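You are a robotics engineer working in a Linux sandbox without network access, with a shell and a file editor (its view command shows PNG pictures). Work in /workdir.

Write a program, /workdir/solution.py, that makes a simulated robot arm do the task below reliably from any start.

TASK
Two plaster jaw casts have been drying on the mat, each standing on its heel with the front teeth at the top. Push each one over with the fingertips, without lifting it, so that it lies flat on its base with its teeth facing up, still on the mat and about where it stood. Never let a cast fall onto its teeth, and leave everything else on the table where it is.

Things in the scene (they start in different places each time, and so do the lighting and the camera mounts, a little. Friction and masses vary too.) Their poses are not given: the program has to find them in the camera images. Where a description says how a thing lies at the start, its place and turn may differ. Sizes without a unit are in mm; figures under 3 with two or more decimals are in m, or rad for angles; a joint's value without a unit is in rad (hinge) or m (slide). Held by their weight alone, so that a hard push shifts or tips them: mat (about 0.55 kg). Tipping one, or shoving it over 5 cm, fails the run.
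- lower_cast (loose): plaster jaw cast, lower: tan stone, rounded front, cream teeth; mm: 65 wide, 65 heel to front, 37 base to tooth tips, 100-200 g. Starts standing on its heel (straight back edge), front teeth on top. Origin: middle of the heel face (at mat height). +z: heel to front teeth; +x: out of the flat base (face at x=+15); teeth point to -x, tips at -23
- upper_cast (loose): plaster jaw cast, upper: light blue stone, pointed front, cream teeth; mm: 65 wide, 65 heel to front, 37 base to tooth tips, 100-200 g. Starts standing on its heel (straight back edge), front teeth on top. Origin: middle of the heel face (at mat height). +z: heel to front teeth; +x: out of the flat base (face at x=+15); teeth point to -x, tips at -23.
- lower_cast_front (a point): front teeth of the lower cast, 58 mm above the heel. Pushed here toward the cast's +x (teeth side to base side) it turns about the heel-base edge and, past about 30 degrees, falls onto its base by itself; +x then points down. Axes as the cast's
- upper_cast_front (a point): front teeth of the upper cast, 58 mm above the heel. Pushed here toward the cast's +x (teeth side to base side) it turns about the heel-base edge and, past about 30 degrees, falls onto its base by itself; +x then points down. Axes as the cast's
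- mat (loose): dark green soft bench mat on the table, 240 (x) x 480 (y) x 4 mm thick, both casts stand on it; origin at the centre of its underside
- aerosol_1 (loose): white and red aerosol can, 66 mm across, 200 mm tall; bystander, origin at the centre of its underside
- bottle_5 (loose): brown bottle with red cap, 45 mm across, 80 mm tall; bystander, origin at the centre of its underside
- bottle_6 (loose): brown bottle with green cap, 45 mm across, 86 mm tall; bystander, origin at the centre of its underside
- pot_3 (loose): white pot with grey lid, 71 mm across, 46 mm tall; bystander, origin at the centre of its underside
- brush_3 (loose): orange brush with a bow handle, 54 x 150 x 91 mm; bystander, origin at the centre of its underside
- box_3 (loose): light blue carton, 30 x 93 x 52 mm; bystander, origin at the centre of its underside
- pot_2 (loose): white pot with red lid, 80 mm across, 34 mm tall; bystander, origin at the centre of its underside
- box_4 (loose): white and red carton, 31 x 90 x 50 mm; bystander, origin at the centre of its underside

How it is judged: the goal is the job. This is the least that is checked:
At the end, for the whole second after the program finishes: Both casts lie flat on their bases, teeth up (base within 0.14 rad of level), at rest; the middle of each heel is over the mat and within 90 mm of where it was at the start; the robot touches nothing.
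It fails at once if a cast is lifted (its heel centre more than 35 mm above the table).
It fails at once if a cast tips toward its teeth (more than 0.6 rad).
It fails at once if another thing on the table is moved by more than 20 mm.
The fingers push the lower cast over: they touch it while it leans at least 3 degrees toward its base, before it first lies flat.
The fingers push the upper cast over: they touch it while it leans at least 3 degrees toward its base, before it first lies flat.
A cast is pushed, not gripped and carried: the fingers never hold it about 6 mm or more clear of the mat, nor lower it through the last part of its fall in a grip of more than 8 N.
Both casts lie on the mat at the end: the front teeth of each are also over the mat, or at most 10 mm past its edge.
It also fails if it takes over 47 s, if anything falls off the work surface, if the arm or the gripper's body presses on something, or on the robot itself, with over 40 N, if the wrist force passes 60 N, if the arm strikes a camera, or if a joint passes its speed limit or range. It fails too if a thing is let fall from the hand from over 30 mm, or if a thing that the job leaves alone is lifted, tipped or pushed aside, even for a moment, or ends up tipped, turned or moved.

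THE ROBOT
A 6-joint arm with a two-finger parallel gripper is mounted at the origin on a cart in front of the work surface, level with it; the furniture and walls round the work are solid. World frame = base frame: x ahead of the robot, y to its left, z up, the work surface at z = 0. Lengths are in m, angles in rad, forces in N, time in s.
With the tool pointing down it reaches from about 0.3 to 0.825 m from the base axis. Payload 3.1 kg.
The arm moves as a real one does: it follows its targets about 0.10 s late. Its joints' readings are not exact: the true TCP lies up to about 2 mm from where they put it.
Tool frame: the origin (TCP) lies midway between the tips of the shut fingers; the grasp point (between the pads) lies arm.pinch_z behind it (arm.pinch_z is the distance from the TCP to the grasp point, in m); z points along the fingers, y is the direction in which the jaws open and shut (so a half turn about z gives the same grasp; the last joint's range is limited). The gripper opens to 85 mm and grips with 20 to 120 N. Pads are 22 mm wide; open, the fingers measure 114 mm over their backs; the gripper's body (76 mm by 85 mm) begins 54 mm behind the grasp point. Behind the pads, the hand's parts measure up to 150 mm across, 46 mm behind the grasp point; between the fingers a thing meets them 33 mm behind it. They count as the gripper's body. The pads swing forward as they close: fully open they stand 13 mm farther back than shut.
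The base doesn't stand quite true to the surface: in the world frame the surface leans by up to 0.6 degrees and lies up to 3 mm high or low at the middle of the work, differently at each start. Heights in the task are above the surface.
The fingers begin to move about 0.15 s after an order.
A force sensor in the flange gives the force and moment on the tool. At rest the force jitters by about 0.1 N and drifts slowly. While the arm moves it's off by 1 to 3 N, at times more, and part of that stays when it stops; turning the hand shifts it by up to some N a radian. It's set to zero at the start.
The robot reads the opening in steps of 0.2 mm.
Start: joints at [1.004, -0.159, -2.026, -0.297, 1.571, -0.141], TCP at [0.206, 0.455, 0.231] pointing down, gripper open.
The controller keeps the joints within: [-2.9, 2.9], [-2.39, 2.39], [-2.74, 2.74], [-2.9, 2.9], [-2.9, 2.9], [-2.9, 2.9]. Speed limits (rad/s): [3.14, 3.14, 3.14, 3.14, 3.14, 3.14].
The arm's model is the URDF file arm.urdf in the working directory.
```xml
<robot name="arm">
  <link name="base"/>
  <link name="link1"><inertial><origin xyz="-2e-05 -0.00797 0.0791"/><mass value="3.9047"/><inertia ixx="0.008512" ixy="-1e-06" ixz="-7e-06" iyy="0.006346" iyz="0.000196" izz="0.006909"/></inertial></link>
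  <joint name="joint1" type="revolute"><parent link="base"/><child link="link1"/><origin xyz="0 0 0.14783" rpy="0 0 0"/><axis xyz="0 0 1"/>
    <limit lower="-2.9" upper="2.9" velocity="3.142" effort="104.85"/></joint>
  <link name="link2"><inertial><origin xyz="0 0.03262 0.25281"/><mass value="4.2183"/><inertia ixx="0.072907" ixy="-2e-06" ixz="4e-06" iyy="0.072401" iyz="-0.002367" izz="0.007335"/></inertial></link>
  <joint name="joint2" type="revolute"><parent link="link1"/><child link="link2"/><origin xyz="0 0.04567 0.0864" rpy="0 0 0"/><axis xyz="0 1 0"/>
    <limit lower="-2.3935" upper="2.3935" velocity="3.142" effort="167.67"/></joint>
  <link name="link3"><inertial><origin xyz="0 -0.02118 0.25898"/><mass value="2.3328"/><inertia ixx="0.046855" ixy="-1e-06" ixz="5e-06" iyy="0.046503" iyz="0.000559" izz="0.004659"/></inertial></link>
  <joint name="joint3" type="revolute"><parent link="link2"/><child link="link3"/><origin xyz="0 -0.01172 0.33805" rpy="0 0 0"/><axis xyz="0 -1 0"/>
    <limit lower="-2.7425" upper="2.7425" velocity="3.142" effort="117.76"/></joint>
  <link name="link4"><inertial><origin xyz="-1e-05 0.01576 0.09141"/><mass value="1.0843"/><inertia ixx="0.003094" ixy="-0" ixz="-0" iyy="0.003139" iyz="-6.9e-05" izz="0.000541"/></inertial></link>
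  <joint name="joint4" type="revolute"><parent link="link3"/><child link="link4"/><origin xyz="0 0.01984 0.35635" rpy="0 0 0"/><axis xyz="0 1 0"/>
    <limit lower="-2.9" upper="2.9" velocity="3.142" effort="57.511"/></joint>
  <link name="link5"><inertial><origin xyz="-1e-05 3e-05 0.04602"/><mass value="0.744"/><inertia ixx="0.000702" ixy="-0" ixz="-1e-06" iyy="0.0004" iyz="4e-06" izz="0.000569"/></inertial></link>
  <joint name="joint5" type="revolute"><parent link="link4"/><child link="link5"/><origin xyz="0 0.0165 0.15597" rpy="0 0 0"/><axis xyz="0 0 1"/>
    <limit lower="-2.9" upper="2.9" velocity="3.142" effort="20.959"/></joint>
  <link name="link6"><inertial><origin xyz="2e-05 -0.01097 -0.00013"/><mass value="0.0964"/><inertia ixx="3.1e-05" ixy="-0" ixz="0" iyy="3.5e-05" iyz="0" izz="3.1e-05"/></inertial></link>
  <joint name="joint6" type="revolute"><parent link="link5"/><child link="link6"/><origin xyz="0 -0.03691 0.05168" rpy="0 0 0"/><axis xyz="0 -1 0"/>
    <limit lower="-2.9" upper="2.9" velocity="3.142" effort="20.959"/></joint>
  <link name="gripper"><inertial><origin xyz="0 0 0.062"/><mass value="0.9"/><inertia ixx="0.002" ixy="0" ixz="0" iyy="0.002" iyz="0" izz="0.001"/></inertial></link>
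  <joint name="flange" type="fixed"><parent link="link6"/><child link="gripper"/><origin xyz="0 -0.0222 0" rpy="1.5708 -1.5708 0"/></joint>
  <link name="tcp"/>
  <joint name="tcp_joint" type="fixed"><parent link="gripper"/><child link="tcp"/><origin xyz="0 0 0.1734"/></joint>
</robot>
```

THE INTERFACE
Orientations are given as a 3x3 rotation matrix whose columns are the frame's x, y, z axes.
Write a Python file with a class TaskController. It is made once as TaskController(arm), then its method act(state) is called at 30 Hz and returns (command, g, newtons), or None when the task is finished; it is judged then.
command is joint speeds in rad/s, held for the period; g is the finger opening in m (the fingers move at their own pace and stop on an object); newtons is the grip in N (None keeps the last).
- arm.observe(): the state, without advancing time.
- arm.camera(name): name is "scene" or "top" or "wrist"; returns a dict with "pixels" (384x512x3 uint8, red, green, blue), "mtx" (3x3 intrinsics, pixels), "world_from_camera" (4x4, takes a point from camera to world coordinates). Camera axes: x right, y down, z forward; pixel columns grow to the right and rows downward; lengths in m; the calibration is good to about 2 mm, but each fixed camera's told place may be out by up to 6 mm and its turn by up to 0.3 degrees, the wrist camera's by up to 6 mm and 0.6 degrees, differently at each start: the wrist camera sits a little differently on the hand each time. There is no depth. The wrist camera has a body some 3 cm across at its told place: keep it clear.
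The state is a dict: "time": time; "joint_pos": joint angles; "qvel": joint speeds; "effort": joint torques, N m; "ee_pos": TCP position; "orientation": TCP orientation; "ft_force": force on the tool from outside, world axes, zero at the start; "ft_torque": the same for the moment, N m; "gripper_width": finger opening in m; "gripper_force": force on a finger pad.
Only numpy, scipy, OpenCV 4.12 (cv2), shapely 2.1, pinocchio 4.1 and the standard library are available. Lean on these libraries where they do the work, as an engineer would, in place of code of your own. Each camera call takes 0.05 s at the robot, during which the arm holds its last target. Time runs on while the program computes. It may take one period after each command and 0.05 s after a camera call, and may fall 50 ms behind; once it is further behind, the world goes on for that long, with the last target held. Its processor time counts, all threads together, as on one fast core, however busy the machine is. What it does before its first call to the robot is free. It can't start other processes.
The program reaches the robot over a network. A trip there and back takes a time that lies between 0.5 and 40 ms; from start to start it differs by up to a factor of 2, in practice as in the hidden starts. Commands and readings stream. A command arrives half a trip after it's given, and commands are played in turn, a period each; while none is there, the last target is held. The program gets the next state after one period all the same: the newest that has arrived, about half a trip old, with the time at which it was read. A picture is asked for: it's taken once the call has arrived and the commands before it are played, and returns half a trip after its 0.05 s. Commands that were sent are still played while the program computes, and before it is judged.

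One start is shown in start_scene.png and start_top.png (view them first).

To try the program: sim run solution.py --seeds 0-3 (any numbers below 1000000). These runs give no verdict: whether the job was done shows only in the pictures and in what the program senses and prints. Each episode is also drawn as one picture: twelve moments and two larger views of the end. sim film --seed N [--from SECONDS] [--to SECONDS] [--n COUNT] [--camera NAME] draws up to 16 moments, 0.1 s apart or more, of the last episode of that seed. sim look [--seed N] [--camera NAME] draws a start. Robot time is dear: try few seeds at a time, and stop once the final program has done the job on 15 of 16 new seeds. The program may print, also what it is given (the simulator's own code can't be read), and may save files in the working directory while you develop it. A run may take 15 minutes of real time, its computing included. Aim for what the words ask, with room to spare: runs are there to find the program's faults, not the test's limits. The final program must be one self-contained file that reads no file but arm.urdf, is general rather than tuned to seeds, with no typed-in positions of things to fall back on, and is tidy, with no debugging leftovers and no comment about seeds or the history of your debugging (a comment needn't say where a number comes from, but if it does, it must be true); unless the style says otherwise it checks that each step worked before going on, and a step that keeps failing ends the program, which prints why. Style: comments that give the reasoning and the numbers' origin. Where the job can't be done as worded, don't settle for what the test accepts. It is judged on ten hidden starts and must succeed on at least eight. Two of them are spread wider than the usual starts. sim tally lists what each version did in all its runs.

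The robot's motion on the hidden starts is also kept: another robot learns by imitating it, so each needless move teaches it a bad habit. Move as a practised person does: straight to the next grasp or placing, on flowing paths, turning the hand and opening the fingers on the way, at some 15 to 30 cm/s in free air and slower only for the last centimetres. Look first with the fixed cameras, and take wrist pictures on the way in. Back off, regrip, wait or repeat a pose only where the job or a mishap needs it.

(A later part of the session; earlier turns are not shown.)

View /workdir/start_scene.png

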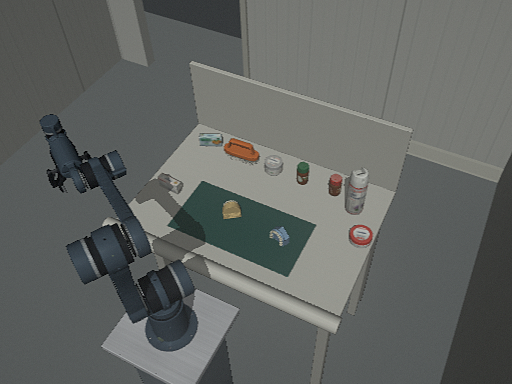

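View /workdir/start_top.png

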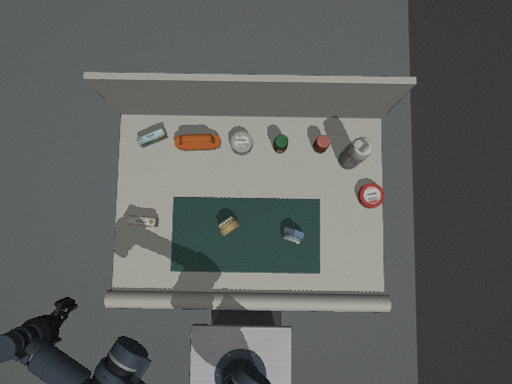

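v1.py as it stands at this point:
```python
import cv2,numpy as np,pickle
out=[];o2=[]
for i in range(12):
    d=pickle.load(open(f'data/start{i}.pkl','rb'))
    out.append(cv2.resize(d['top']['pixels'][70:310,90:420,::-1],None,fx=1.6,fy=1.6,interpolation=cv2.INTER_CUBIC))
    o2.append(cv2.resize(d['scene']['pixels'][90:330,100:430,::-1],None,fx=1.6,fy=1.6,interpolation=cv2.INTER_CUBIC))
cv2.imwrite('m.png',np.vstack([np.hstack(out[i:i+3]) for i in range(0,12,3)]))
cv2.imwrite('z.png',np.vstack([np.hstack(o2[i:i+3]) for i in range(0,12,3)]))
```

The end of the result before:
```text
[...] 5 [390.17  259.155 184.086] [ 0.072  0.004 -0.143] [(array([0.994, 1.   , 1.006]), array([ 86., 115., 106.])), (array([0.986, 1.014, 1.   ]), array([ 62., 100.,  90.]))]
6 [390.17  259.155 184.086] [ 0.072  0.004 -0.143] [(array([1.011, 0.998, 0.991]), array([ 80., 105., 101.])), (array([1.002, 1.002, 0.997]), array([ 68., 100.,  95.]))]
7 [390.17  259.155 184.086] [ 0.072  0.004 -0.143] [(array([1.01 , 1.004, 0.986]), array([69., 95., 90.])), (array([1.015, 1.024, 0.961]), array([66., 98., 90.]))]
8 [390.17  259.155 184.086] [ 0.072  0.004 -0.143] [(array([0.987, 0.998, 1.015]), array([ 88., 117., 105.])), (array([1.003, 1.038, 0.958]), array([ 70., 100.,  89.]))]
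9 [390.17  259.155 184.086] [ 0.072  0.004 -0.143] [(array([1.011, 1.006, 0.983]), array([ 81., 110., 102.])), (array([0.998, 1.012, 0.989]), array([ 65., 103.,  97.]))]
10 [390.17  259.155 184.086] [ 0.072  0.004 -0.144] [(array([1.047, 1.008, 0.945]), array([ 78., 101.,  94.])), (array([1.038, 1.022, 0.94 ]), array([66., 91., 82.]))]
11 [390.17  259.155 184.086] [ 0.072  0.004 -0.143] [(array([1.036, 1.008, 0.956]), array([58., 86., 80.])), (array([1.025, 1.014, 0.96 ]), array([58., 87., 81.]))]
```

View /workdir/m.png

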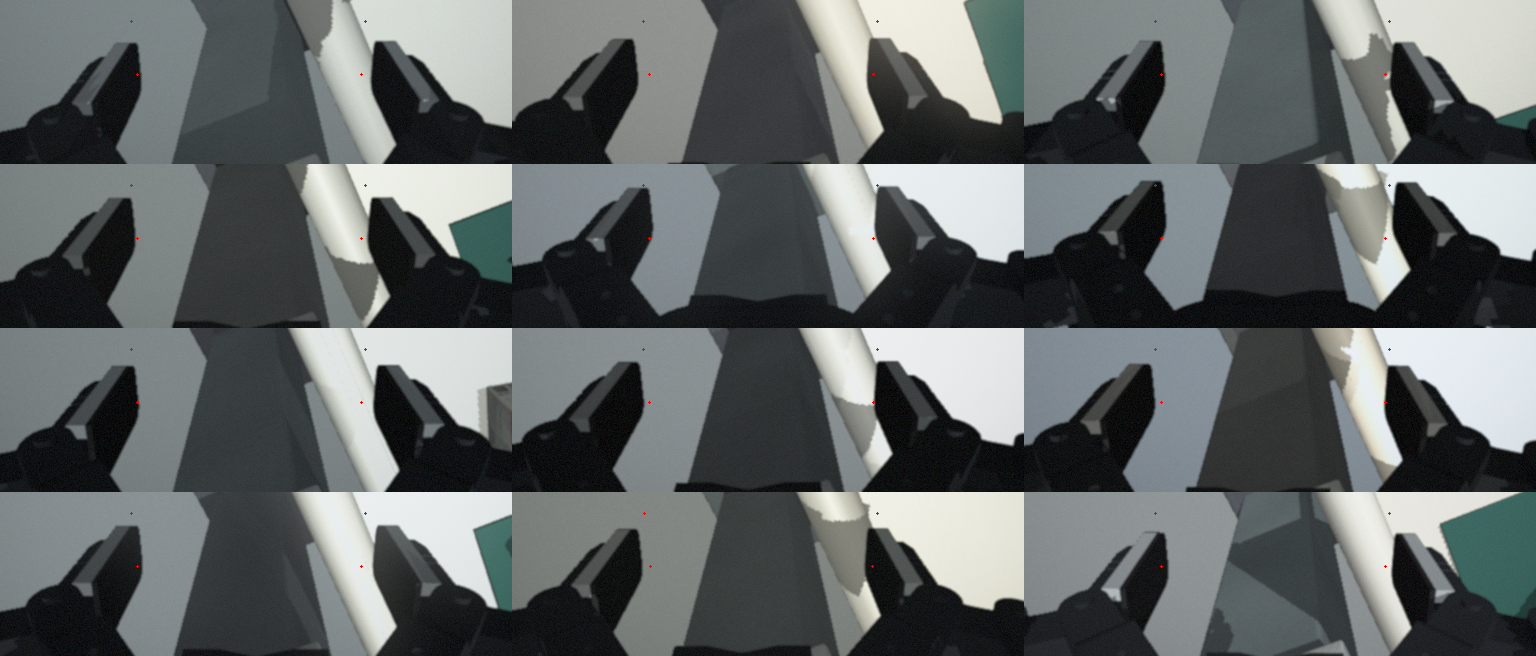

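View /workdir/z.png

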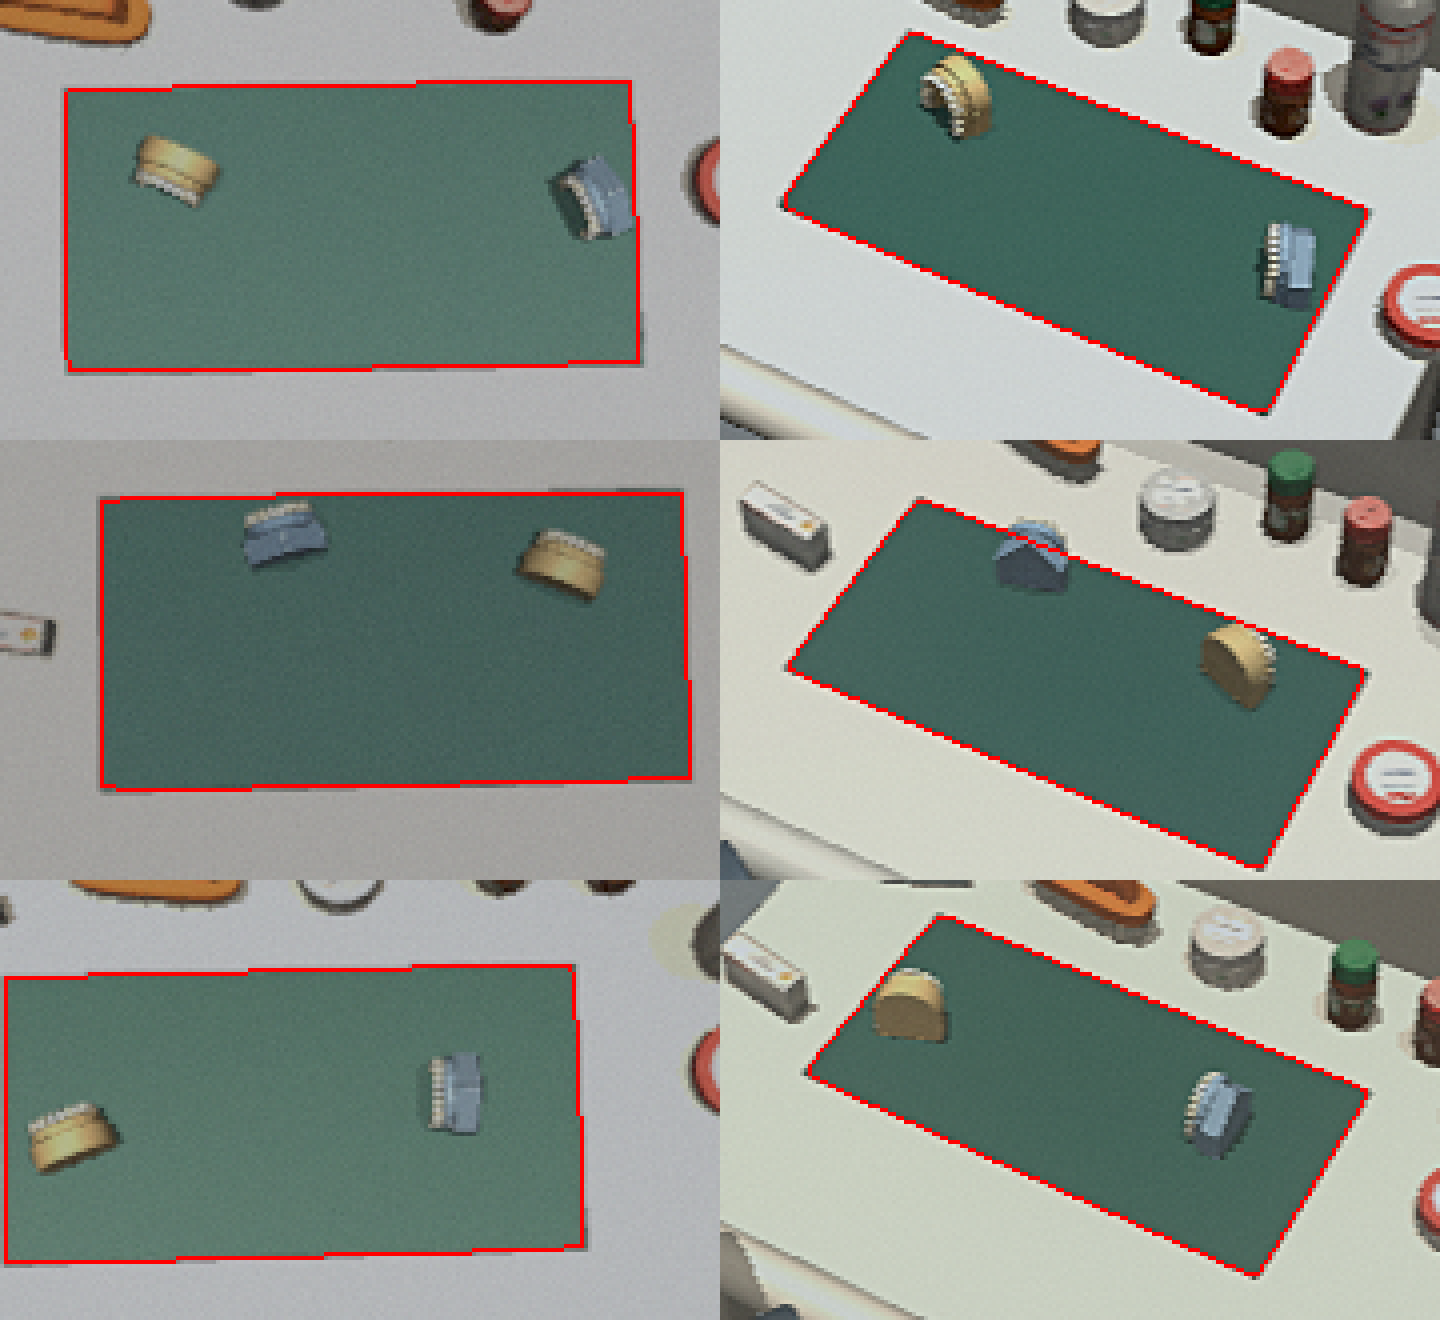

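```bash
cd /workdir; cat > solution.py <<'E'
"""Push two standing jaw casts over onto their bases.

The top camera finds the mat and the casts; a wrist picture on the way in makes a
cast's pose exact. The half-open hand comes down astride the cast and never closes
on it. The pad behind the teeth pushes it over along the arc that the teeth follow.
A cast that would land over the mat's edge is first slid back with the other pad.
A wrist picture on the way out shows whether it lies flat.

A cast's pose is (x, y, yaw) of its heel while it stands; yaw is the way it falls.
A hand pose is (x, y, height of the fingertips, heading of the tool's x axis).
"""
from collections import deque
from itertools import permutations, product

import cv2
import numpy as np
import pinocchio as pin
from shapely import affinity
from shapely.geometry import MultiPoint, Point, box

cv2.setNumThreads(1)

# ---- Given in the task ------------------------------------------------------------
RATE = 30.0
START_JOINTS = np.array([1.004, -0.159, -2.026, -0.297, 1.571, -0.141])
MAT_SIZE, MAT_TOP = (0.24, 0.48), 0.004
BASE_X, TIPS_X = 0.015, -0.023   # base face and tooth tips in the cast's frame
CAST_LENGTH = 0.065
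PAD_WIDTH = 0.022
OPEN_SETBACK = 0.013             # fully open pads stand this far behind the TCP

# ---- The hand astride a cast --------------------------------------------------------
# 12 mm of play on each side of the cast. The front finger then stays outside the
# 72 mm radius that the falling cast sweeps, and the rear one is still near enough to
# catch a cast that rocks toward its teeth while it is slid.
OPENING = 0.062
SETBACK = 0.0055                 # the pads swing on an arc: 5.5 of the 13 mm at OPENING
FINGER = 0.0145                  # thickness of a finger: (114 - 85) / 2
MIDDLE_X = (BASE_X + TIPS_X) / 2
CAMERA_REACH = 0.087             # wrist camera: 72 mm off the tool axis, 15 mm of body

# ---- Heights of the fingertips above the table -----------------------------------------
LOOK_Z = 0.110                   # here the wrist camera is above the 200 mm can
CLEAR_Z = MAT_TOP + CAST_LENGTH + 0.012
# As low as the hand allows, so that the cast slides and does not tip: its top stays
# 9 mm short of the links, which begin 52 mm above the tips.
SLIDE_Z = MAT_TOP + 0.022
# 14 mm below the front teeth, so that the pad's flat meets them and never its edge.
PUSH_Z = MAT_TOP + 0.044
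# (advance, rise) of the pad from first touch. Turning about the heel-base edge, the
# teeth rise 6, 9.5 and 11 mm by 10, 20 and 30 degrees. The pad rises a little more,
# so that its friction helps the turn and cannot jam the cast against the mat.
# 46 mm is 40 degrees, 10 past the balance.
PUSH_ARC = [(-0.004, -0.001), (0.011, 0.0065), (0.022, 0.011), (0.034, 0.014),
            (0.046, 0.018)]

# ---- Speeds, m/s and rad/s ------------------------------------------------------------
FREE_SPEED, NEAR_SPEED, TOUCH_SPEED, TURN_SPEED = 0.28, 0.13, 0.06, 1.5

MAT_MARGIN = 0.008               # a slid cast is to land this far inside the mat's edge
BUMP_FORCE = 9.0                 # N: a cast weighs 2 at most, the sensor errs by 3 or so
ATTEMPTS = 3

# Colours as seen by the cameras, relative to the white table top.
STONE = {"lower": (0.90, 0.78, 0.55), "upper": (0.55, 0.68, 0.82)}
TEETH = (0.87, 0.85, 0.78)
MAT_BRIGHTNESS = 0.55
MAX_MISFIT = 0.35                # share of a cast's picture that its model may get wrong


class Failure(Exception):
    """A step cannot be done; the program ends and prints the reason."""


class Bump(Exception):
    """The hand met more resistance than a free cast can give."""


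# ======================================================================================
# Geometry
# ======================================================================================
def unit(angle):
    return np.array([np.cos(angle), np.sin(angle)])


def ahead(pose, distance):
    """The pose moved along the direction in which the cast falls."""
    return pose + np.r_[distance * unit(pose[2]), 0.0]


def transform(matrix, points):
    return np.atleast_2d(points) @ matrix[:3, :3].T + matrix[:3, 3]


def project(camera, points):
    rays = transform(np.linalg.inv(camera["world_from_camera"]), points) @ camera["mtx"].T
    return rays[:, :2] / rays[:, 2:]


def back_project(camera, pixels, height):
    """World (x, y) of the pixels on a level plane."""
    pose, pixels = camera["world_from_camera"], np.atleast_2d(pixels)
    rays = np.c_[pixels, np.ones(len(pixels))] @ (pose[:3, :3] @ np.linalg.inv(camera["mtx"])).T
    return pose[:2, 3] + rays[:, :2] * (height - pose[2, 3]) / rays[:, 2:]


def fill_hull(image, pixels, colour):
    hull = cv2.convexHull(np.round(pixels * 16).astype(np.int32))
    cv2.fillConvexPoly(image, hull, colour, shift=4)


def world_from_cast(pose, lying):
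    cos, sin = unit(pose[2])
    frame = np.array([[cos, -sin, 0, pose[0]], [sin, cos, 0, pose[1]],
                      [0, 0, 1, MAT_TOP], [0, 0, 0, 1]])
    # A quarter turn about the heel-base edge, which does not slip on the soft mat.
    fall = np.array([[0, 0, 1, BASE_X], [0, 1, 0, 0], [-1, 0, 0, BASE_X], [0, 0, 0, 1]])
    return frame @ fall if lying else frame


class Cast:
    """A cast's pose and a model of it in convex parts: base slab, gum and teeth.

    The sizes that the task does not give were measured in wrist pictures.
    """
    GUM_X, TEETH_X = -0.005, -0.0135       # where the gum and the teeth begin
    HALF_WIDTH, SHOULDER = 0.032, 0.034    # the sides are straight up to the shoulder
    ARCH_RADIUS = 0.0235

    def __init__(self, name):
        self.name, self.pose, self.lying = name, None, False
        angles = np.linspace(0, np.pi, 11 if name == "lower" else 3)  # round or pointed
        outline = [(self.HALF_WIDTH, 0), (-self.HALF_WIDTH, 0)] + [
            (self.HALF_WIDTH * np.cos(a),
             self.SHOULDER + (CAST_LENGTH - self.SHOULDER) * np.sin(a)) for a in angles]
        self.stone = [self._prism(outline, BASE_X, self.GUM_X)]
        self.stone += self._arch(0.0045, 0.0, self.GUM_X, self.TEETH_X)
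        self.teeth = self._arch(0.003, 0.006, self.TEETH_X, TIPS_X + 0.001)

    @staticmethod
    def _prism(outline, x0, x1):
        return np.array([(x, y, z) for x in (x0, x1) for y, z in outline])

    def _arch(self, half, foot, x0, x1):
        radii = (self.ARCH_RADIUS - half, self.ARCH_RADIUS + half)
        ribs = [[(r * np.cos(a), self.SHOULDER + r * np.sin(a)) for r in radii]
                for a in np.linspace(0, np.pi, 7)]
        ribs = [[(y, foot) for y, _ in ribs[0]], *ribs, [(y, foot) for y, _ in ribs[-1]]]
        return [self._prism(a + b, x0, x1) for a, b in zip(ribs, ribs[1:])]

    def footprint(self, pose, lying):
        points = transform(world_from_cast(pose, lying), np.vstack(self.stone + self.teeth))
        return MultiPoint(points[:, :2]).convex_hull


# ======================================================================================
# Vision
# ======================================================================================
def mat_masks(pixels):
    """The mat's green pixels, and their convex hull filled in."""
    r, g, b = cv2.split(pixels.astype(np.float32))
    # Ratios, so that shadows do not matter; the last one rules out a green bottle cap.
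    green = (g > 1.17 * r) & (2 * g - r - b > 0.07 * (r + g + b)) & (g > 25) & (g < 1.4 * b)
    green = cv2.morphologyEx(green.astype(np.uint8), cv2.MORPH_OPEN, np.ones((3, 3)))
    count, labels, stats, _ = cv2.connectedComponentsWithStats(green)
    if count < 2:
        raise Failure("the mat is not in the picture")
    green = (labels == 1 + np.argmax(stats[1:, cv2.CC_STAT_AREA])).astype(np.uint8)
    hull = cv2.convexHull(cv2.findNonZero(green))
    return green, cv2.fillConvexPoly(np.zeros_like(green), hull, 1)


def unmix(pixels, mat_colour, name):
    """Each pixel's shares of mat, stone and teeth, whatever its shading."""
    colours = np.array([mat_colour / mat_colour.mean() * MAT_BRIGHTNESS, STONE[name], TEETH])
    shares = np.clip(pixels @ np.linalg.inv(colours), 0, None)
    return (shares / (shares.sum(axis=2, keepdims=True) + 1e-6)).astype(np.float32)


class View:
    """The patch of a picture round one cast, to which the cast's model is fitted.

    Picture and model are compared in two layers: 'stone' and 'not mat'. The second
    tells nothing off the mat, where the teeth look like the table.
    """
    SIZE, PIXEL, FINE = 80, 0.002, 3   # patch in pixels, m a pixel, oversampling
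    BLUR = 1.2

    def __init__(self, camera, cast, centre, white, hidden=None):
        self.cast, self.eye = cast, camera["world_from_camera"][:3, 3]
        centre = np.r_[centre, CAST_LENGTH / 2]
        zoom = np.linalg.norm(self.eye - centre) / camera["mtx"][0, 0] / self.PIXEL
        crop = np.diag([zoom, zoom, 1.0])
        crop[:2, 2] = self.SIZE / 2 - zoom * project(camera, centre)[0]
        refine = np.diag([self.FINE, self.FINE, 1.0])
        refine[:2, 2] = (self.FINE - 1) / 2
        self.projection = (refine @ crop @ camera["mtx"]
                           @ np.linalg.inv(camera["world_from_camera"])[:3])

        def patch(image):
            return cv2.warpAffine(image, crop[:2], (self.SIZE, self.SIZE))

        def inside(mask, border):
            return cv2.erode(patch(mask), np.ones((3, 3)), iterations=border) > 0

        green, hull = mat_masks(camera["pixels"])
        pixels = patch(cv2.GaussianBlur(camera["pixels"], (0, 0), 0.4 / zoom))
        mat = inside(green, 1)
        if not mat.any():
            raise Failure(f"there is no mat round the {cast.name} cast")
        shares = unmix(pixels / white, np.median(pixels[mat], axis=0) / white, cast.name)
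        layers = np.dstack([shares[..., 1], 1 - shares[..., 0]])
        # Shares under 0.2 are noise or a highlight, not a real mixture.
        self.seen = cv2.GaussianBlur(np.clip((layers - 0.2) / 0.6, 0, 1), (0, 0), self.BLUR)
        valid = inside(np.ones_like(green) if hidden is None else 1 - hidden, 2)
        coloured = pixels.max(axis=2) < 225   # overexposed stone turns white
        self.weight = np.dstack([valid & coloured, valid & inside(hull, 2)]).astype(np.float32)

    def render(self, pose, lying):
        frame = world_from_cast(pose, lying)
        projection = self.projection @ frame
        layers = [(self.cast.stone, (255, 255)), (self.cast.teeth, (0, 255))]
        # A plane parts teeth from stone: draw the side away from the camera first.
        if (self.eye - frame[:3, 3]) @ frame[:3, 0] > Cast.TEETH_X:
            layers.reverse()
        image = np.zeros((self.SIZE * self.FINE,) * 2 + (2,), np.uint8)
        for parts, colour in layers:
            for part in parts:
                rays = transform(projection, part)
                fill_hull(image, rays[:, :2] / rays[:, 2:], colour)
        image = cv2.resize(image, (self.SIZE,) * 2, interpolation=cv2.INTER_AREA)
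        return cv2.GaussianBlur(image.astype(np.float32) / 255, (0, 0), self.BLUR)

    def fit(self, pose, lying=False):
        """(misfit, pose) of the best match near a guess; misfit 0 is perfect."""
        scale = np.array([0.001, 0.001, 0.04])   # each moves the outline by about 1 mm

        def residual(step):
            return ((self.render(pose + step * scale, lying) - self.seen) * self.weight).ravel()

        def jacobian(step):   # wide differences, because the drawing has whole pixels
            return np.array([residual(step + d) - residual(step - d) for d in np.eye(3)]).T / 2

        # Six short Gauss-Newton rounds are as a rule enough; the cap keeps a fit
        # within a control period.
        step = np.zeros(3)
        for _ in range(10):
            slope = jacobian(step)
            change = np.linalg.solve(slope.T @ slope + 0.01 * np.eye(3), -slope.T @ residual(step))
            step += change
            if np.abs(change).max() < 0.25:
                break
        area = np.sum((self.render(pose + step * scale, lying) * self.weight) ** 2)
        # A model that has drifted out of sight explains nothing.
        misfit = np.sum(residual(step) ** 2) / area if area > 100 else np.inf
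        return misfit, pose + step * scale


def survey(camera, casts):
    """Set the casts' poses from the top picture; return the mat and the light's colour."""
    green, hull = mat_masks(camera["pixels"])
    rim = back_project(camera, cv2.convexHull(cv2.findNonZero(hull))[:, 0], MAT_TOP)
    centre, size, degrees = cv2.minAreaRect(rim.astype(np.float32))
    if not np.allclose(sorted(size), MAT_SIZE, atol=0.03):
        raise Failure("the green patch in the top picture is not the size of the mat")
    half = np.array(MAT_SIZE if size[0] < size[1] else MAT_SIZE[::-1]) / 2
    mat = affinity.translate(affinity.rotate(box(*-half, *half), degrees), *centre)

    table = cv2.dilate(hull, np.ones((13, 13))) > cv2.dilate(hull, np.ones((5, 5)))
    white = np.median(camera["pixels"][table], axis=0)
    white /= white.mean()
    r, g, b = cv2.split(cv2.blur(camera["pixels"] / white, (5, 5)))
    # Only tan stone is much redder than blue, and only blue stone bluer than green.
    tint = {"lower": (r - b) / (r + b + 1), "upper": (b - g) / (b + g + 1)}
    for cast in casts:
        row, column = np.unravel_index(np.argmax(np.where(hull, tint[cast.name], -1)), hull.shape)
        spot = back_project(camera, (column, row), CAST_LENGTH / 2)[0]
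        view = View(camera, cast, spot, white)
        fits = [view.fit(np.r_[spot, yaw]) for yaw in np.arange(8) * np.pi / 4]
        misfit, cast.pose = view.fit(min(fits, key=lambda fit: fit[0])[1])
        if misfit > MAX_MISFIT:
            raise Failure(f"no standing {cast.name} cast found on the mat")
    return mat, white


class WristCamera:
    """The wrist camera, with its told place corrected by where it sees the pads."""
    PAD_LENGTH, PAD_THICKNESS = 0.037, 0.007   # measured in wrist pictures
    SEARCH = 28                                # pixels: 6 mm and 0.6 degrees, and to spare

    def __init__(self, arm, state):
        """To be made while the hand is at rest and fully open."""
        self.arm = arm
        camera = arm.camera("wrist")
        hand = pin.SE3(state["orientation"], state["ee_pos"]).homogeneous
        mount = np.linalg.inv(hand) @ camera["world_from_camera"]
        self.in_hand = dict(camera, world_from_camera=mount)

        # Slide the pads' outline over the picture: dark inside, lighter outside.
        pads = self._fingers(state["gripper_width"], OPEN_SETBACK, self.PAD_THICKNESS, 0.0)
        band = np.ones((5, 5))
        edge = cv2.dilate(pads, band).astype(np.float32) + cv2.erode(pads, band) - 2.0 * pads
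        rows = np.flatnonzero(pads.any(axis=1))
        edge[(rows[0] + 2 * rows[-1]) // 3:] = 0   # further down the links hide the outline
        grey = np.log(camera["pixels"].mean(axis=2, dtype=np.float32) + 20)
        grey = cv2.copyMakeBorder(grey, *[self.SEARCH] * 4, cv2.BORDER_REPLICATE)
        score = cv2.matchTemplate(grey, edge.astype(np.float32), cv2.TM_CCOEFF)
        shift = np.array(cv2.minMaxLoc(score)[3]) - self.SEARCH
        depth = transform(np.linalg.inv(mount), [0, 0, -OPEN_SETBACK - self.PAD_LENGTH / 3])[0, 2]
        self.correction = np.eye(4)
        self.correction[:2, 3] = -shift * depth / camera["mtx"][0, 0]
        self.in_hand["world_from_camera"] = mount @ self.correction
        self.hidden = self._fingers(OPENING, SETBACK, 0.05, 0.003)

    def _fingers(self, opening, setback, thickness, pad):
        """Mask of two blocks that stand for the fingers, grown by pad all round."""
        mask = np.zeros(self.in_hand["pixels"].shape[:2], np.uint8)
        for side in (-1, 1):
            corners = product((-PAD_WIDTH / 2 - pad, PAD_WIDTH / 2 + pad),
                              side * (opening / 2 + np.array([-pad, thickness])),
                              (pad - setback, -setback - self.PAD_LENGTH))
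            fill_hull(mask, project(self.in_hand, list(corners)), 1)
        return mask

    def view(self, cast, centre, white):
        camera = self.arm.camera("wrist")
        camera = dict(camera, world_from_camera=camera["world_from_camera"] @ self.correction)
        return View(camera, cast, centre, white, self.hidden)


# ======================================================================================
# Motion
# ======================================================================================
class Hand:
    """Leads the downward-pointing hand along a path; its moves yield joint speeds.

    A goal point runs along the path at the speed asked for, and the hand is sent to a
    weighted mean of its last 0.4 s. That rounds the corners and ramps the speed, so
    one move flows into the next.
    """
    WINDOW = np.hanning(14)[1:-1] / np.hanning(14).sum()

    def __init__(self, state):
        self.model = pin.buildModelFromUrdf("arm.urdf")
        self.data, self.tcp = self.model.createData(), self.model.getFrameId("tcp")
        # Speeds add to the controller's target, which is the stated start. The arm
        # sags some mrad from it, and counting from the readings would keep that error.
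        near = np.allclose(state["joint_pos"], START_JOINTS, atol=0.02)
        self.joints = (START_JOINTS if near else state["joint_pos"]).copy()
        pin.framesForwardKinematics(self.model, self.data, self.joints)
        frame = self.data.oMf[self.tcp]
        heading = np.arctan2(frame.rotation[1, 0], frame.rotation[0, 0])
        self._restart(frame.translation, heading)

    def _restart(self, tcp, heading):
        self.goal = np.r_[tcp + [0, 0, SETBACK], heading]
        self.trail = deque([self.goal] * len(self.WINDOW), maxlen=len(self.WINDOW))

    def _step(self, goal):
        self.goal = goal
        self.trail.append(goal)
        x, y, z, heading = self.WINDOW @ np.array(self.trail)
        cos, sin = unit(heading)
        rotation = np.array([[cos, sin, 0], [sin, -cos, 0], [0, 0, -1]])
        joints = self.joints.copy()
        for _ in range(3):   # Newton steps from the last solution
            jacobian = pin.computeFrameJacobian(self.model, self.data, joints, self.tcp,
                                                pin.LOCAL_WORLD_ALIGNED)
            frame = pin.updateFramePlacement(self.model, self.data, self.tcp)
            joints += np.linalg.solve(jacobian, np.r_[[x, y, z - SETBACK] - frame.translation,
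                                                      pin.log3(rotation @ frame.rotation.T)])
        speeds = (joints - self.joints) * RATE
        if (np.any(np.abs(joints) > self.model.upperPositionLimit - 0.02)
                or np.any(np.abs(speeds) > 0.9 * self.model.velocityLimit)):
            raise Failure("the path leads out of the arm's reach")
        self.joints = joints
        return speeds

    def follow(self, poses, speed):
        """Go through the poses at a steady speed, slower if the turn needs it."""
        path = np.vstack([self.goal, poses])
        legs = np.diff(path, axis=0)
        times = np.r_[0, np.cumsum(np.maximum(np.linalg.norm(legs[:, :3], axis=1) / speed,
                                              np.abs(legs[:, 3]) / TURN_SPEED))]
        for time in np.linspace(0, times[-1], max(round(times[-1] * RATE), 1) + 1)[1:]:
            yield self._step(np.array([np.interp(time, times, axis) for axis in path.T]))

    def swing(self, pose):
        """Arch over to a pose and arrive from above, turning on the way."""
        u = np.linspace(0, 1, 41)[1:, None]
        start, end = self.goal[:3], pose[:3]
        top = end + [0, 0, 0.04]
        # A hand that is still low leaves upward, a high one straight for the goal.
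        away = np.r_[start[:2], top[2]] if start[2] < top[2] else (2 * start + top) / 3
        points = ((1 - u) ** 3 * start + 3 * u * (1 - u) ** 2 * away
                  + 3 * u ** 2 * (1 - u) * top + u ** 3 * end)
        travelled = np.cumsum(np.linalg.norm(np.diff(np.vstack([start, points]), axis=0), axis=1))
        # The turn is over before the end, where a picture is taken.
        headings = np.interp(travelled / travelled[-1], [0, 0.85], [self.goal[3], pose[3]])
        path = np.c_[points, headings]
        near = travelled > travelled[-1] - 0.03
        yield from self.follow(path[~near], FREE_SPEED)
        yield from self.follow(path[near], NEAR_SPEED)

    def settle(self, periods=len(WINDOW)):
        """Let the hand catch up with the goal point."""
        for _ in range(periods):
            yield self._step(self.goal)

    def halt(self, state):
        """Drop the rest of the path and stay where the hand is."""
        self._restart(state["ee_pos"], self.goal[3])


# ======================================================================================
# Planning
# ======================================================================================
def margin(mat, footprint):
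    """How far a convex footprint lies inside the mat's edge; negative if it overhangs."""
    edge = mat.exterior
    return min(edge.distance(p) * (1 if mat.contains(p) else -1)
               for p in MultiPoint(footprint.exterior.coords).geoms)


def slide_needed(mat, cast, neighbour):
    """How far to slide a cast back for it to land on the mat and clear of a neighbour."""
    def room(landing):
        return min(margin(mat, landing), landing.distance(neighbour) - 0.002)

    landing = cast.footprint(cast.pose, True)
    if room(landing) >= 0:
        return 0.0
    # Sliding, the rear finger's back is this far behind the heel.
    rear = Point(ahead(cast.pose, BASE_X - OPENING - FINGER)[:2])
    best, best_score = 0.0, room(landing)
    for slide in np.arange(0.006, 0.066, 0.004):
        shift = -slide * unit(cast.pose[2])
        if affinity.translate(rear, *shift).distance(neighbour) < PAD_WIDTH / 2 + 0.005:
            break
        # Sliding is charged for: along an edge it gains next to nothing.
        score = min(room(affinity.translate(landing, *shift)), MAT_MARGIN) - 0.15 * slide
        if score > best_score:
            best, best_score = slide, score
    return best


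def headings_for(mat, pose):
    """(heading, penalty) for each way in which the hand can stand astride a cast."""
    bearing = np.arctan2(pose[1], pose[0])   # joint 6 is near zero at this heading
    options = []
    for heading in pose[2] + np.pi / 2 + np.pi * np.arange(-4, 4):
        if abs(heading - bearing) < 2.55:    # its range of 2.9, less the arm's offsets
            # Other things may stand from about 30 mm beyond the mat, and the can is
            # tall enough to meet the camera: keep the camera in.
            overhang = max(mat.distance(Point(ahead(pose, x)[:2] + CAMERA_REACH * unit(heading)))
                           for x in (0.0, 0.05))
            options.append((heading, 200 * max(overhang - 0.02, 0)))
    return options


def plan(mat, casts, hand):
    """[(cast, heading)] in the order that is safest and then quickest, costed in s."""
    plans = []
    for first, second in permutations(casts):
        slide = slide_needed(mat, first, second.footprint(second.pose, False))
        first_down = first.footprint(ahead(first.pose, -slide), True)
        slide = slide_needed(mat, second, first_down)
        second_down = second.footprint(ahead(second.pose, -slide), True)
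        overhang = sum(max(-margin(mat, down), 0) for down in (first_down, second_down))
        for choice in product(headings_for(mat, first.pose), headings_for(mat, second.pose)):
            cost, at = 500 * overhang, hand
            for cast, (heading, penalty) in zip((first, second), choice):
                cost += (np.linalg.norm(cast.pose[:2] - at[:2]) / FREE_SPEED
                         + abs(heading - at[3]) / TURN_SPEED + penalty)
                at = np.r_[cast.pose[:2], 0, heading]
            plans.append((cost, [(first, choice[0][0]), (second, choice[1][0])]))
    return min(plans, key=lambda entry: entry[0])[1]


# ======================================================================================
# The job
# ======================================================================================
class TaskController:
    def __init__(self, arm):
        self.arm = arm
        self.casts = [Cast("lower"), Cast("upper")]
        self.state = self.hand = self.wrist = self.mat = self.white = None
        self.aligned = False
        self.steps = self._job()

    def act(self, state):
        self.state = state
        try:
            return next(self.steps), OPENING, None
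        except StopIteration:
            return None

    def _job(self):
        self.hand = Hand(self.state)
        try:
            self.wrist = WristCamera(self.arm, self.state)
            self.mat, self.white = survey(self.arm.camera("top"), self.casts)
            for cast, heading in plan(self.mat, self.casts, self.hand.goal):
                yield from self._lay_down(cast, heading)
            yield from self.hand.settle()
            print("Both casts lie on their bases.")
        except Failure as failure:
            print(f"Stopped: {failure}.")

    def _astride(self, cast, x, z, heading=None):
        """Hand pose with the middle of the gap at the cast's x, the pads square to it."""
        heading = self.hand.goal[3] if heading is None else heading
        # A half turn of the hand gives the same stance: take the nearer one.
        heading += (cast.pose[2] - heading) % np.pi - np.pi / 2
        return np.r_[ahead(cast.pose, x)[:2], z, heading]

    def _lay_down(self, cast, heading):
        yield from self.hand.swing(self._astride(cast, MIDDLE_X, LOOK_Z, heading))
        yield from self._locate(cast)
        for _ in range(ATTEMPTS):
            try:
                yield from self._guarded(self._push_over(cast))
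            except Bump:
                print(f"The hand met resistance at the {cast.name} cast; backing off.")
                self.hand.halt(self.state)
                yield from self.hand.follow(self.hand.goal * [1, 1, 0, 1] + [0, 0, LOOK_Z, 0],
                                            NEAR_SPEED)
            yield from self._check(cast)
            if cast.lying:
                return
            print(f"The {cast.name} cast still stands.")
        raise Failure(f"the {cast.name} cast did not go over in {ATTEMPTS} tries")

    def _guarded(self, move):
        """Run a move, watching the force from its start, since the sensor drifts."""
        rest = self.state["ft_force"]
        for speeds in move:
            yield speeds
            if np.linalg.norm(self.state["ft_force"] - rest) > BUMP_FORCE:
                raise Bump

    def _push_over(self, cast):
        hand = self.hand
        neighbour, = (c.footprint(c.pose, c.lying) for c in self.casts if c is not cast)
        slide = slide_needed(self.mat, cast, neighbour)
        yield from hand.follow(self._astride(cast, MIDDLE_X, CLEAR_Z), NEAR_SPEED)
        if slide:
            yield from self._slide_back(cast, slide)
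        else:
            yield from hand.follow(self._astride(cast, MIDDLE_X, PUSH_Z - 0.002), 0.7 * NEAR_SPEED)
        touch = TIPS_X + OPENING / 2
        arc = [self._astride(cast, touch + x, PUSH_Z + z) for x, z in PUSH_ARC]
        yield from hand.follow(arc, TOUCH_SPEED)
        # The cast falls away by itself while the hand rises.
        yield from hand.follow(self._astride(cast, touch + PUSH_ARC[-1][0] + 0.004, LOOK_Z + 0.01),
                               NEAR_SPEED)

    def _slide_back(self, cast, slide):
        """Push the standing cast back with the front pad, low on its base face."""
        hand, touch = self.hand, BASE_X - OPENING / 2
        yield from hand.follow(self._astride(cast, MIDDLE_X, SLIDE_Z), 0.7 * NEAR_SPEED)
        for _ in range(ATTEMPTS):
            wanted = ahead(cast.pose, -slide)
            yield from hand.follow(self._astride(cast, touch - slide, SLIDE_Z), TOUCH_SPEED)
            yield from hand.settle(4)   # or the rounding would cut the stroke short
            cast.pose = wanted
            yield from hand.follow(self._astride(cast, MIDDLE_X, PUSH_Z - 0.006), TOUCH_SPEED)
            yield from self._locate(cast)
            slide = (cast.pose - wanted)[:2] @ unit(cast.pose[2])
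            if slide < MAT_MARGIN:
                return
            yield from hand.follow(self._astride(cast, MIDDLE_X, SLIDE_Z), TOUCH_SPEED)
        raise Failure(f"the {cast.name} cast does not slide back from the mat's edge")

    def _locate(self, cast):
        """Measure a standing cast's pose with the wrist camera."""
        for _ in range(ATTEMPTS):
            view = self.wrist.view(cast, cast.pose[:2], self.white)
            # Pushed from the wrong side it would fall on its teeth: try it turned round too.
            turned = ahead(cast.pose, 2 * MIDDLE_X) + [0, 0, np.pi]
            misfit, pose = min(view.fit(cast.pose), view.fit(turned), key=lambda fit: fit[0])
            if misfit < MAX_MISFIT:
                break
            yield from self.hand.settle()
        else:
            raise Failure(f"the wrist camera does not find the {cast.name} cast standing")
        if not self.aligned:
            # The top camera's error is much the same for all that it saw.
            shift = pose[:2] - cast.pose[:2]
            self.mat = affinity.translate(self.mat, *shift)
            for each in self.casts:
                each.pose = each.pose + np.r_[shift, 0]
            self.aligned = True
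        cast.pose = pose

    def _check(self, cast):
        """See with the wrist camera whether the cast lies on its base or still stands."""
        for _ in range(ATTEMPTS):
            view = self.wrist.view(cast, ahead(cast.pose, 0.03)[:2], self.white)
            misfit, pose, lying = min(((*view.fit(cast.pose, lying), lying) for lying in (True, False)),
                                      key=lambda fit: fit[0])
            if misfit < MAX_MISFIT:
                break
            yield from self.hand.settle()   # it may still have been falling
        else:
            raise Failure(f"the {cast.name} cast is seen neither standing nor on its base")
        cast.pose, cast.lying = pose, lying
        if lying:
            room = margin(self.mat, cast.footprint(pose, True))
            print(f"The {cast.name} cast lies flat, {room * 1000:.0f} mm inside the mat's edge.")
E
cat > t1.py <<'E'
from solution import *;import pickle,time,glob
np.set_printoptions(precision=1,suppress=True,linewidth=180)
def show(v,pose,ly):
    f=lambda a:np.dstack([a[...,0],a[...,1],a[...,1]*0])*255
    return cv2.resize(np.clip(np.vstack([f(v.seen*v.weight),f(v.render(pose,ly))]),0,255).astype(np.uint8),None,fx=1.5,fy=1.5)
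class A:
    def __init__(s,d):s.d=d
    def camera(s,n):return s.d[n]
if __name__=='__main__':
  o=[];z=[];C=[]
  for i in range(12):
    d=pickle.load(open(f'data/start{i}.pkl','rb'));cs=[Cast('lower'),Cast('upper')]
    t=time.time();w=WristCamera(A(d),d['state']);t1=time.time();mat,wh=survey(d['top'],cs);t2=time.time();pl=plan(mat,cs,Hand(d['state']).goal);t3=time.time()
    print(i,w.correction[:2,3]*1e3,f'{t1-t:.2f} {t2-t1:.2f} {t3-t2:.2f}');C.append(w.correction[:2,3]*1e3)
    for (c,h),(n,_) in zip(pl,pl[::-1]):
        v=View(d['top'],c,c.pose[:2],wh);s=slide_needed(mat,c,n.footprint(n.pose,False))
        print('   ',c.name,c.pose*[1e3,1e3,57.3],f'h {h*57.3:.0f} mis {v.fit(c.pose)[0]:.2f} flip {v.fit(ahead(c.pose,-.008)+[0,0,np.pi])[0]:.2f} margin {margin(mat,c.footprint(c.pose,True))*1e3:.0f} slide {s*1e3:.0f} -> {margin(mat,c.footprint(ahead(c.pose,-s),True))*1e3:.0f}');z.append(show(v,c.pose,False))
    im=d['wrist']['pixels'][...,::-1].copy();m=w._fingers(.0855,.013,.007,0)
    cv2.drawContours(im,cv2.findContours(m,0,2)[0],-1,(0,0,255));o.append(im[220:])
  print(np.mean(C,0),np.std(C,0))
  cv2.imwrite('m.png',np.vstack([np.hstack(o[i:i+3]) for i in range(0,12,3)]))
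  cv2.imwrite('z.png',np.vstack([np.hstack(z[:12]),np.hstack(z[12:])]))
E
python3 t1.py
```

View /workdir/m.png

View /workdir/z.png

```text
0 [-3.8 -1.7] 0.01 0.31 0.03
    upper [575.2 -43.5 361.2] h 91 mis 0.05 flip 0.20 margin -20 slide 30 -> 10
    lower [ 564.4 -290.3   -1.8] h 88 mis 0.02 flip 0.16 margin -8 slide 18 -> 10
1 [ 2.4 -1. ] 0.01 0.31 0.01
    lower [453.9  48.  178.1] h 88 mis 0.03 flip 0.17 margin 24 slide 0 -> 24
    upper [532.6 229.6  25.2] h 115 mis 0.08 flip 0.22 margin -15 slide 26 -> 9
2 [-1.4 -4.1] 0.01 0.29 0.01
    upper [497.3  41.3 -20.5] h 70 mis 0.04 flip 0.18 margin -7 slide 18 -> 10
    lower [ 440.6 -123.9  112.8] h 23 mis 0.03 flip 0.18 margin 65 slide 0 -> 65
3 [-6.2 -3.4] 0.01 0.30 0.00
    upper [409.9 148.   35.6] h -54 mis 0.02 flip 0.16 margin 20 slide 0 -> 20
    lower [ 501.1 -175.5  160.8] h -109 mis 0.04 flip 0.16 margin 55 slide 0 -> 55
4 [-0.7  1.7] 0.01 0.30 0.00
    lower [ 478.9 -223.   166.7] h 77 mis 0.03 flip 0.17 margin 4 slide 0 -> 4
    upper [525.6 -39.5  54.7] h -35 mis 0.01 flip 0.16 margin 55 slide 0 -> 55
5 [-2.7  6.2] 0.01 0.32 0.02
    lower [575.8  27.7 335.9] h 66 mis 0.03 flip 0.17 margin -2 slide 14 -> 11
    upper [ 543.9 -317.8  292.7] h 23 mis 0.09 flip 0.25 margin -34 slide 46 -> 8
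6 [ 1.7 -4.5] 0.01 0.32 0.01
    lower [541.2  80.2 216.1] h 126 mis 0.07 flip 0.16 margin 26 slide 0 -> 26
    upper [644.  -36.6  30.9] h 121 mis 0.07 flip 0.21 margin -30 slide 46 -> 10
7 [-0.3  1.4] 0.01 0.31 0.01
    upper [607.2  30.1 194.4] h 104 mis 0.08 flip 0.24 margin 45 slide 0 -> 45
    lower [ 579.7 -194.6  158.9] h 69 mis 0.02 flip 0.14 margin 69 slide 0 -> 69
8 [-3.1 -5.5] 0.01 0.32 0.00
    lower [535.4 190.  200.4] h 110 mis 0.03 flip 0.17 margin 22 slide 0 -> 22
    upper [ 566.2 -126.5  269.1] h -1 mis 0.10 flip 0.23 margin 25 slide 0 -> 25
9 [-4.1  2.1] 0.01 0.31 0.01
    lower [429.  205.4 199.9] h -70 mis 0.02 flip 0.17 margin -14 slide 26 -> 11
    upper [480.  -91.7  96.8] h 7 mis 0.01 flip 0.16 margin 78 slide 0 -> 78
10 [ 2.8 -2.1] 0.01 0.31 0.01
    upper [639.6 108.  335.9] h -114 mis 0.09 flip 0.21 margin -36 slide 50 -> 10
    lower [ 586.8 -183.3  139.2] h -131 mis 0.06 flip 0.15 margin 76 slide 0 -> 76
11 [-2.4 -4.1] 0.01 0.31 0.00
    lower [404.4 174.5 129.8] h 40 mis 0.02 flip 0.17 margin 39 slide 0 -> 39
    upper [439.8  16.6 142.3] h 52 mis 0.01 flip 0.16 margin 74 slide 0 -> 74
[-1.5 -1.3] [2.7 3.3]
```

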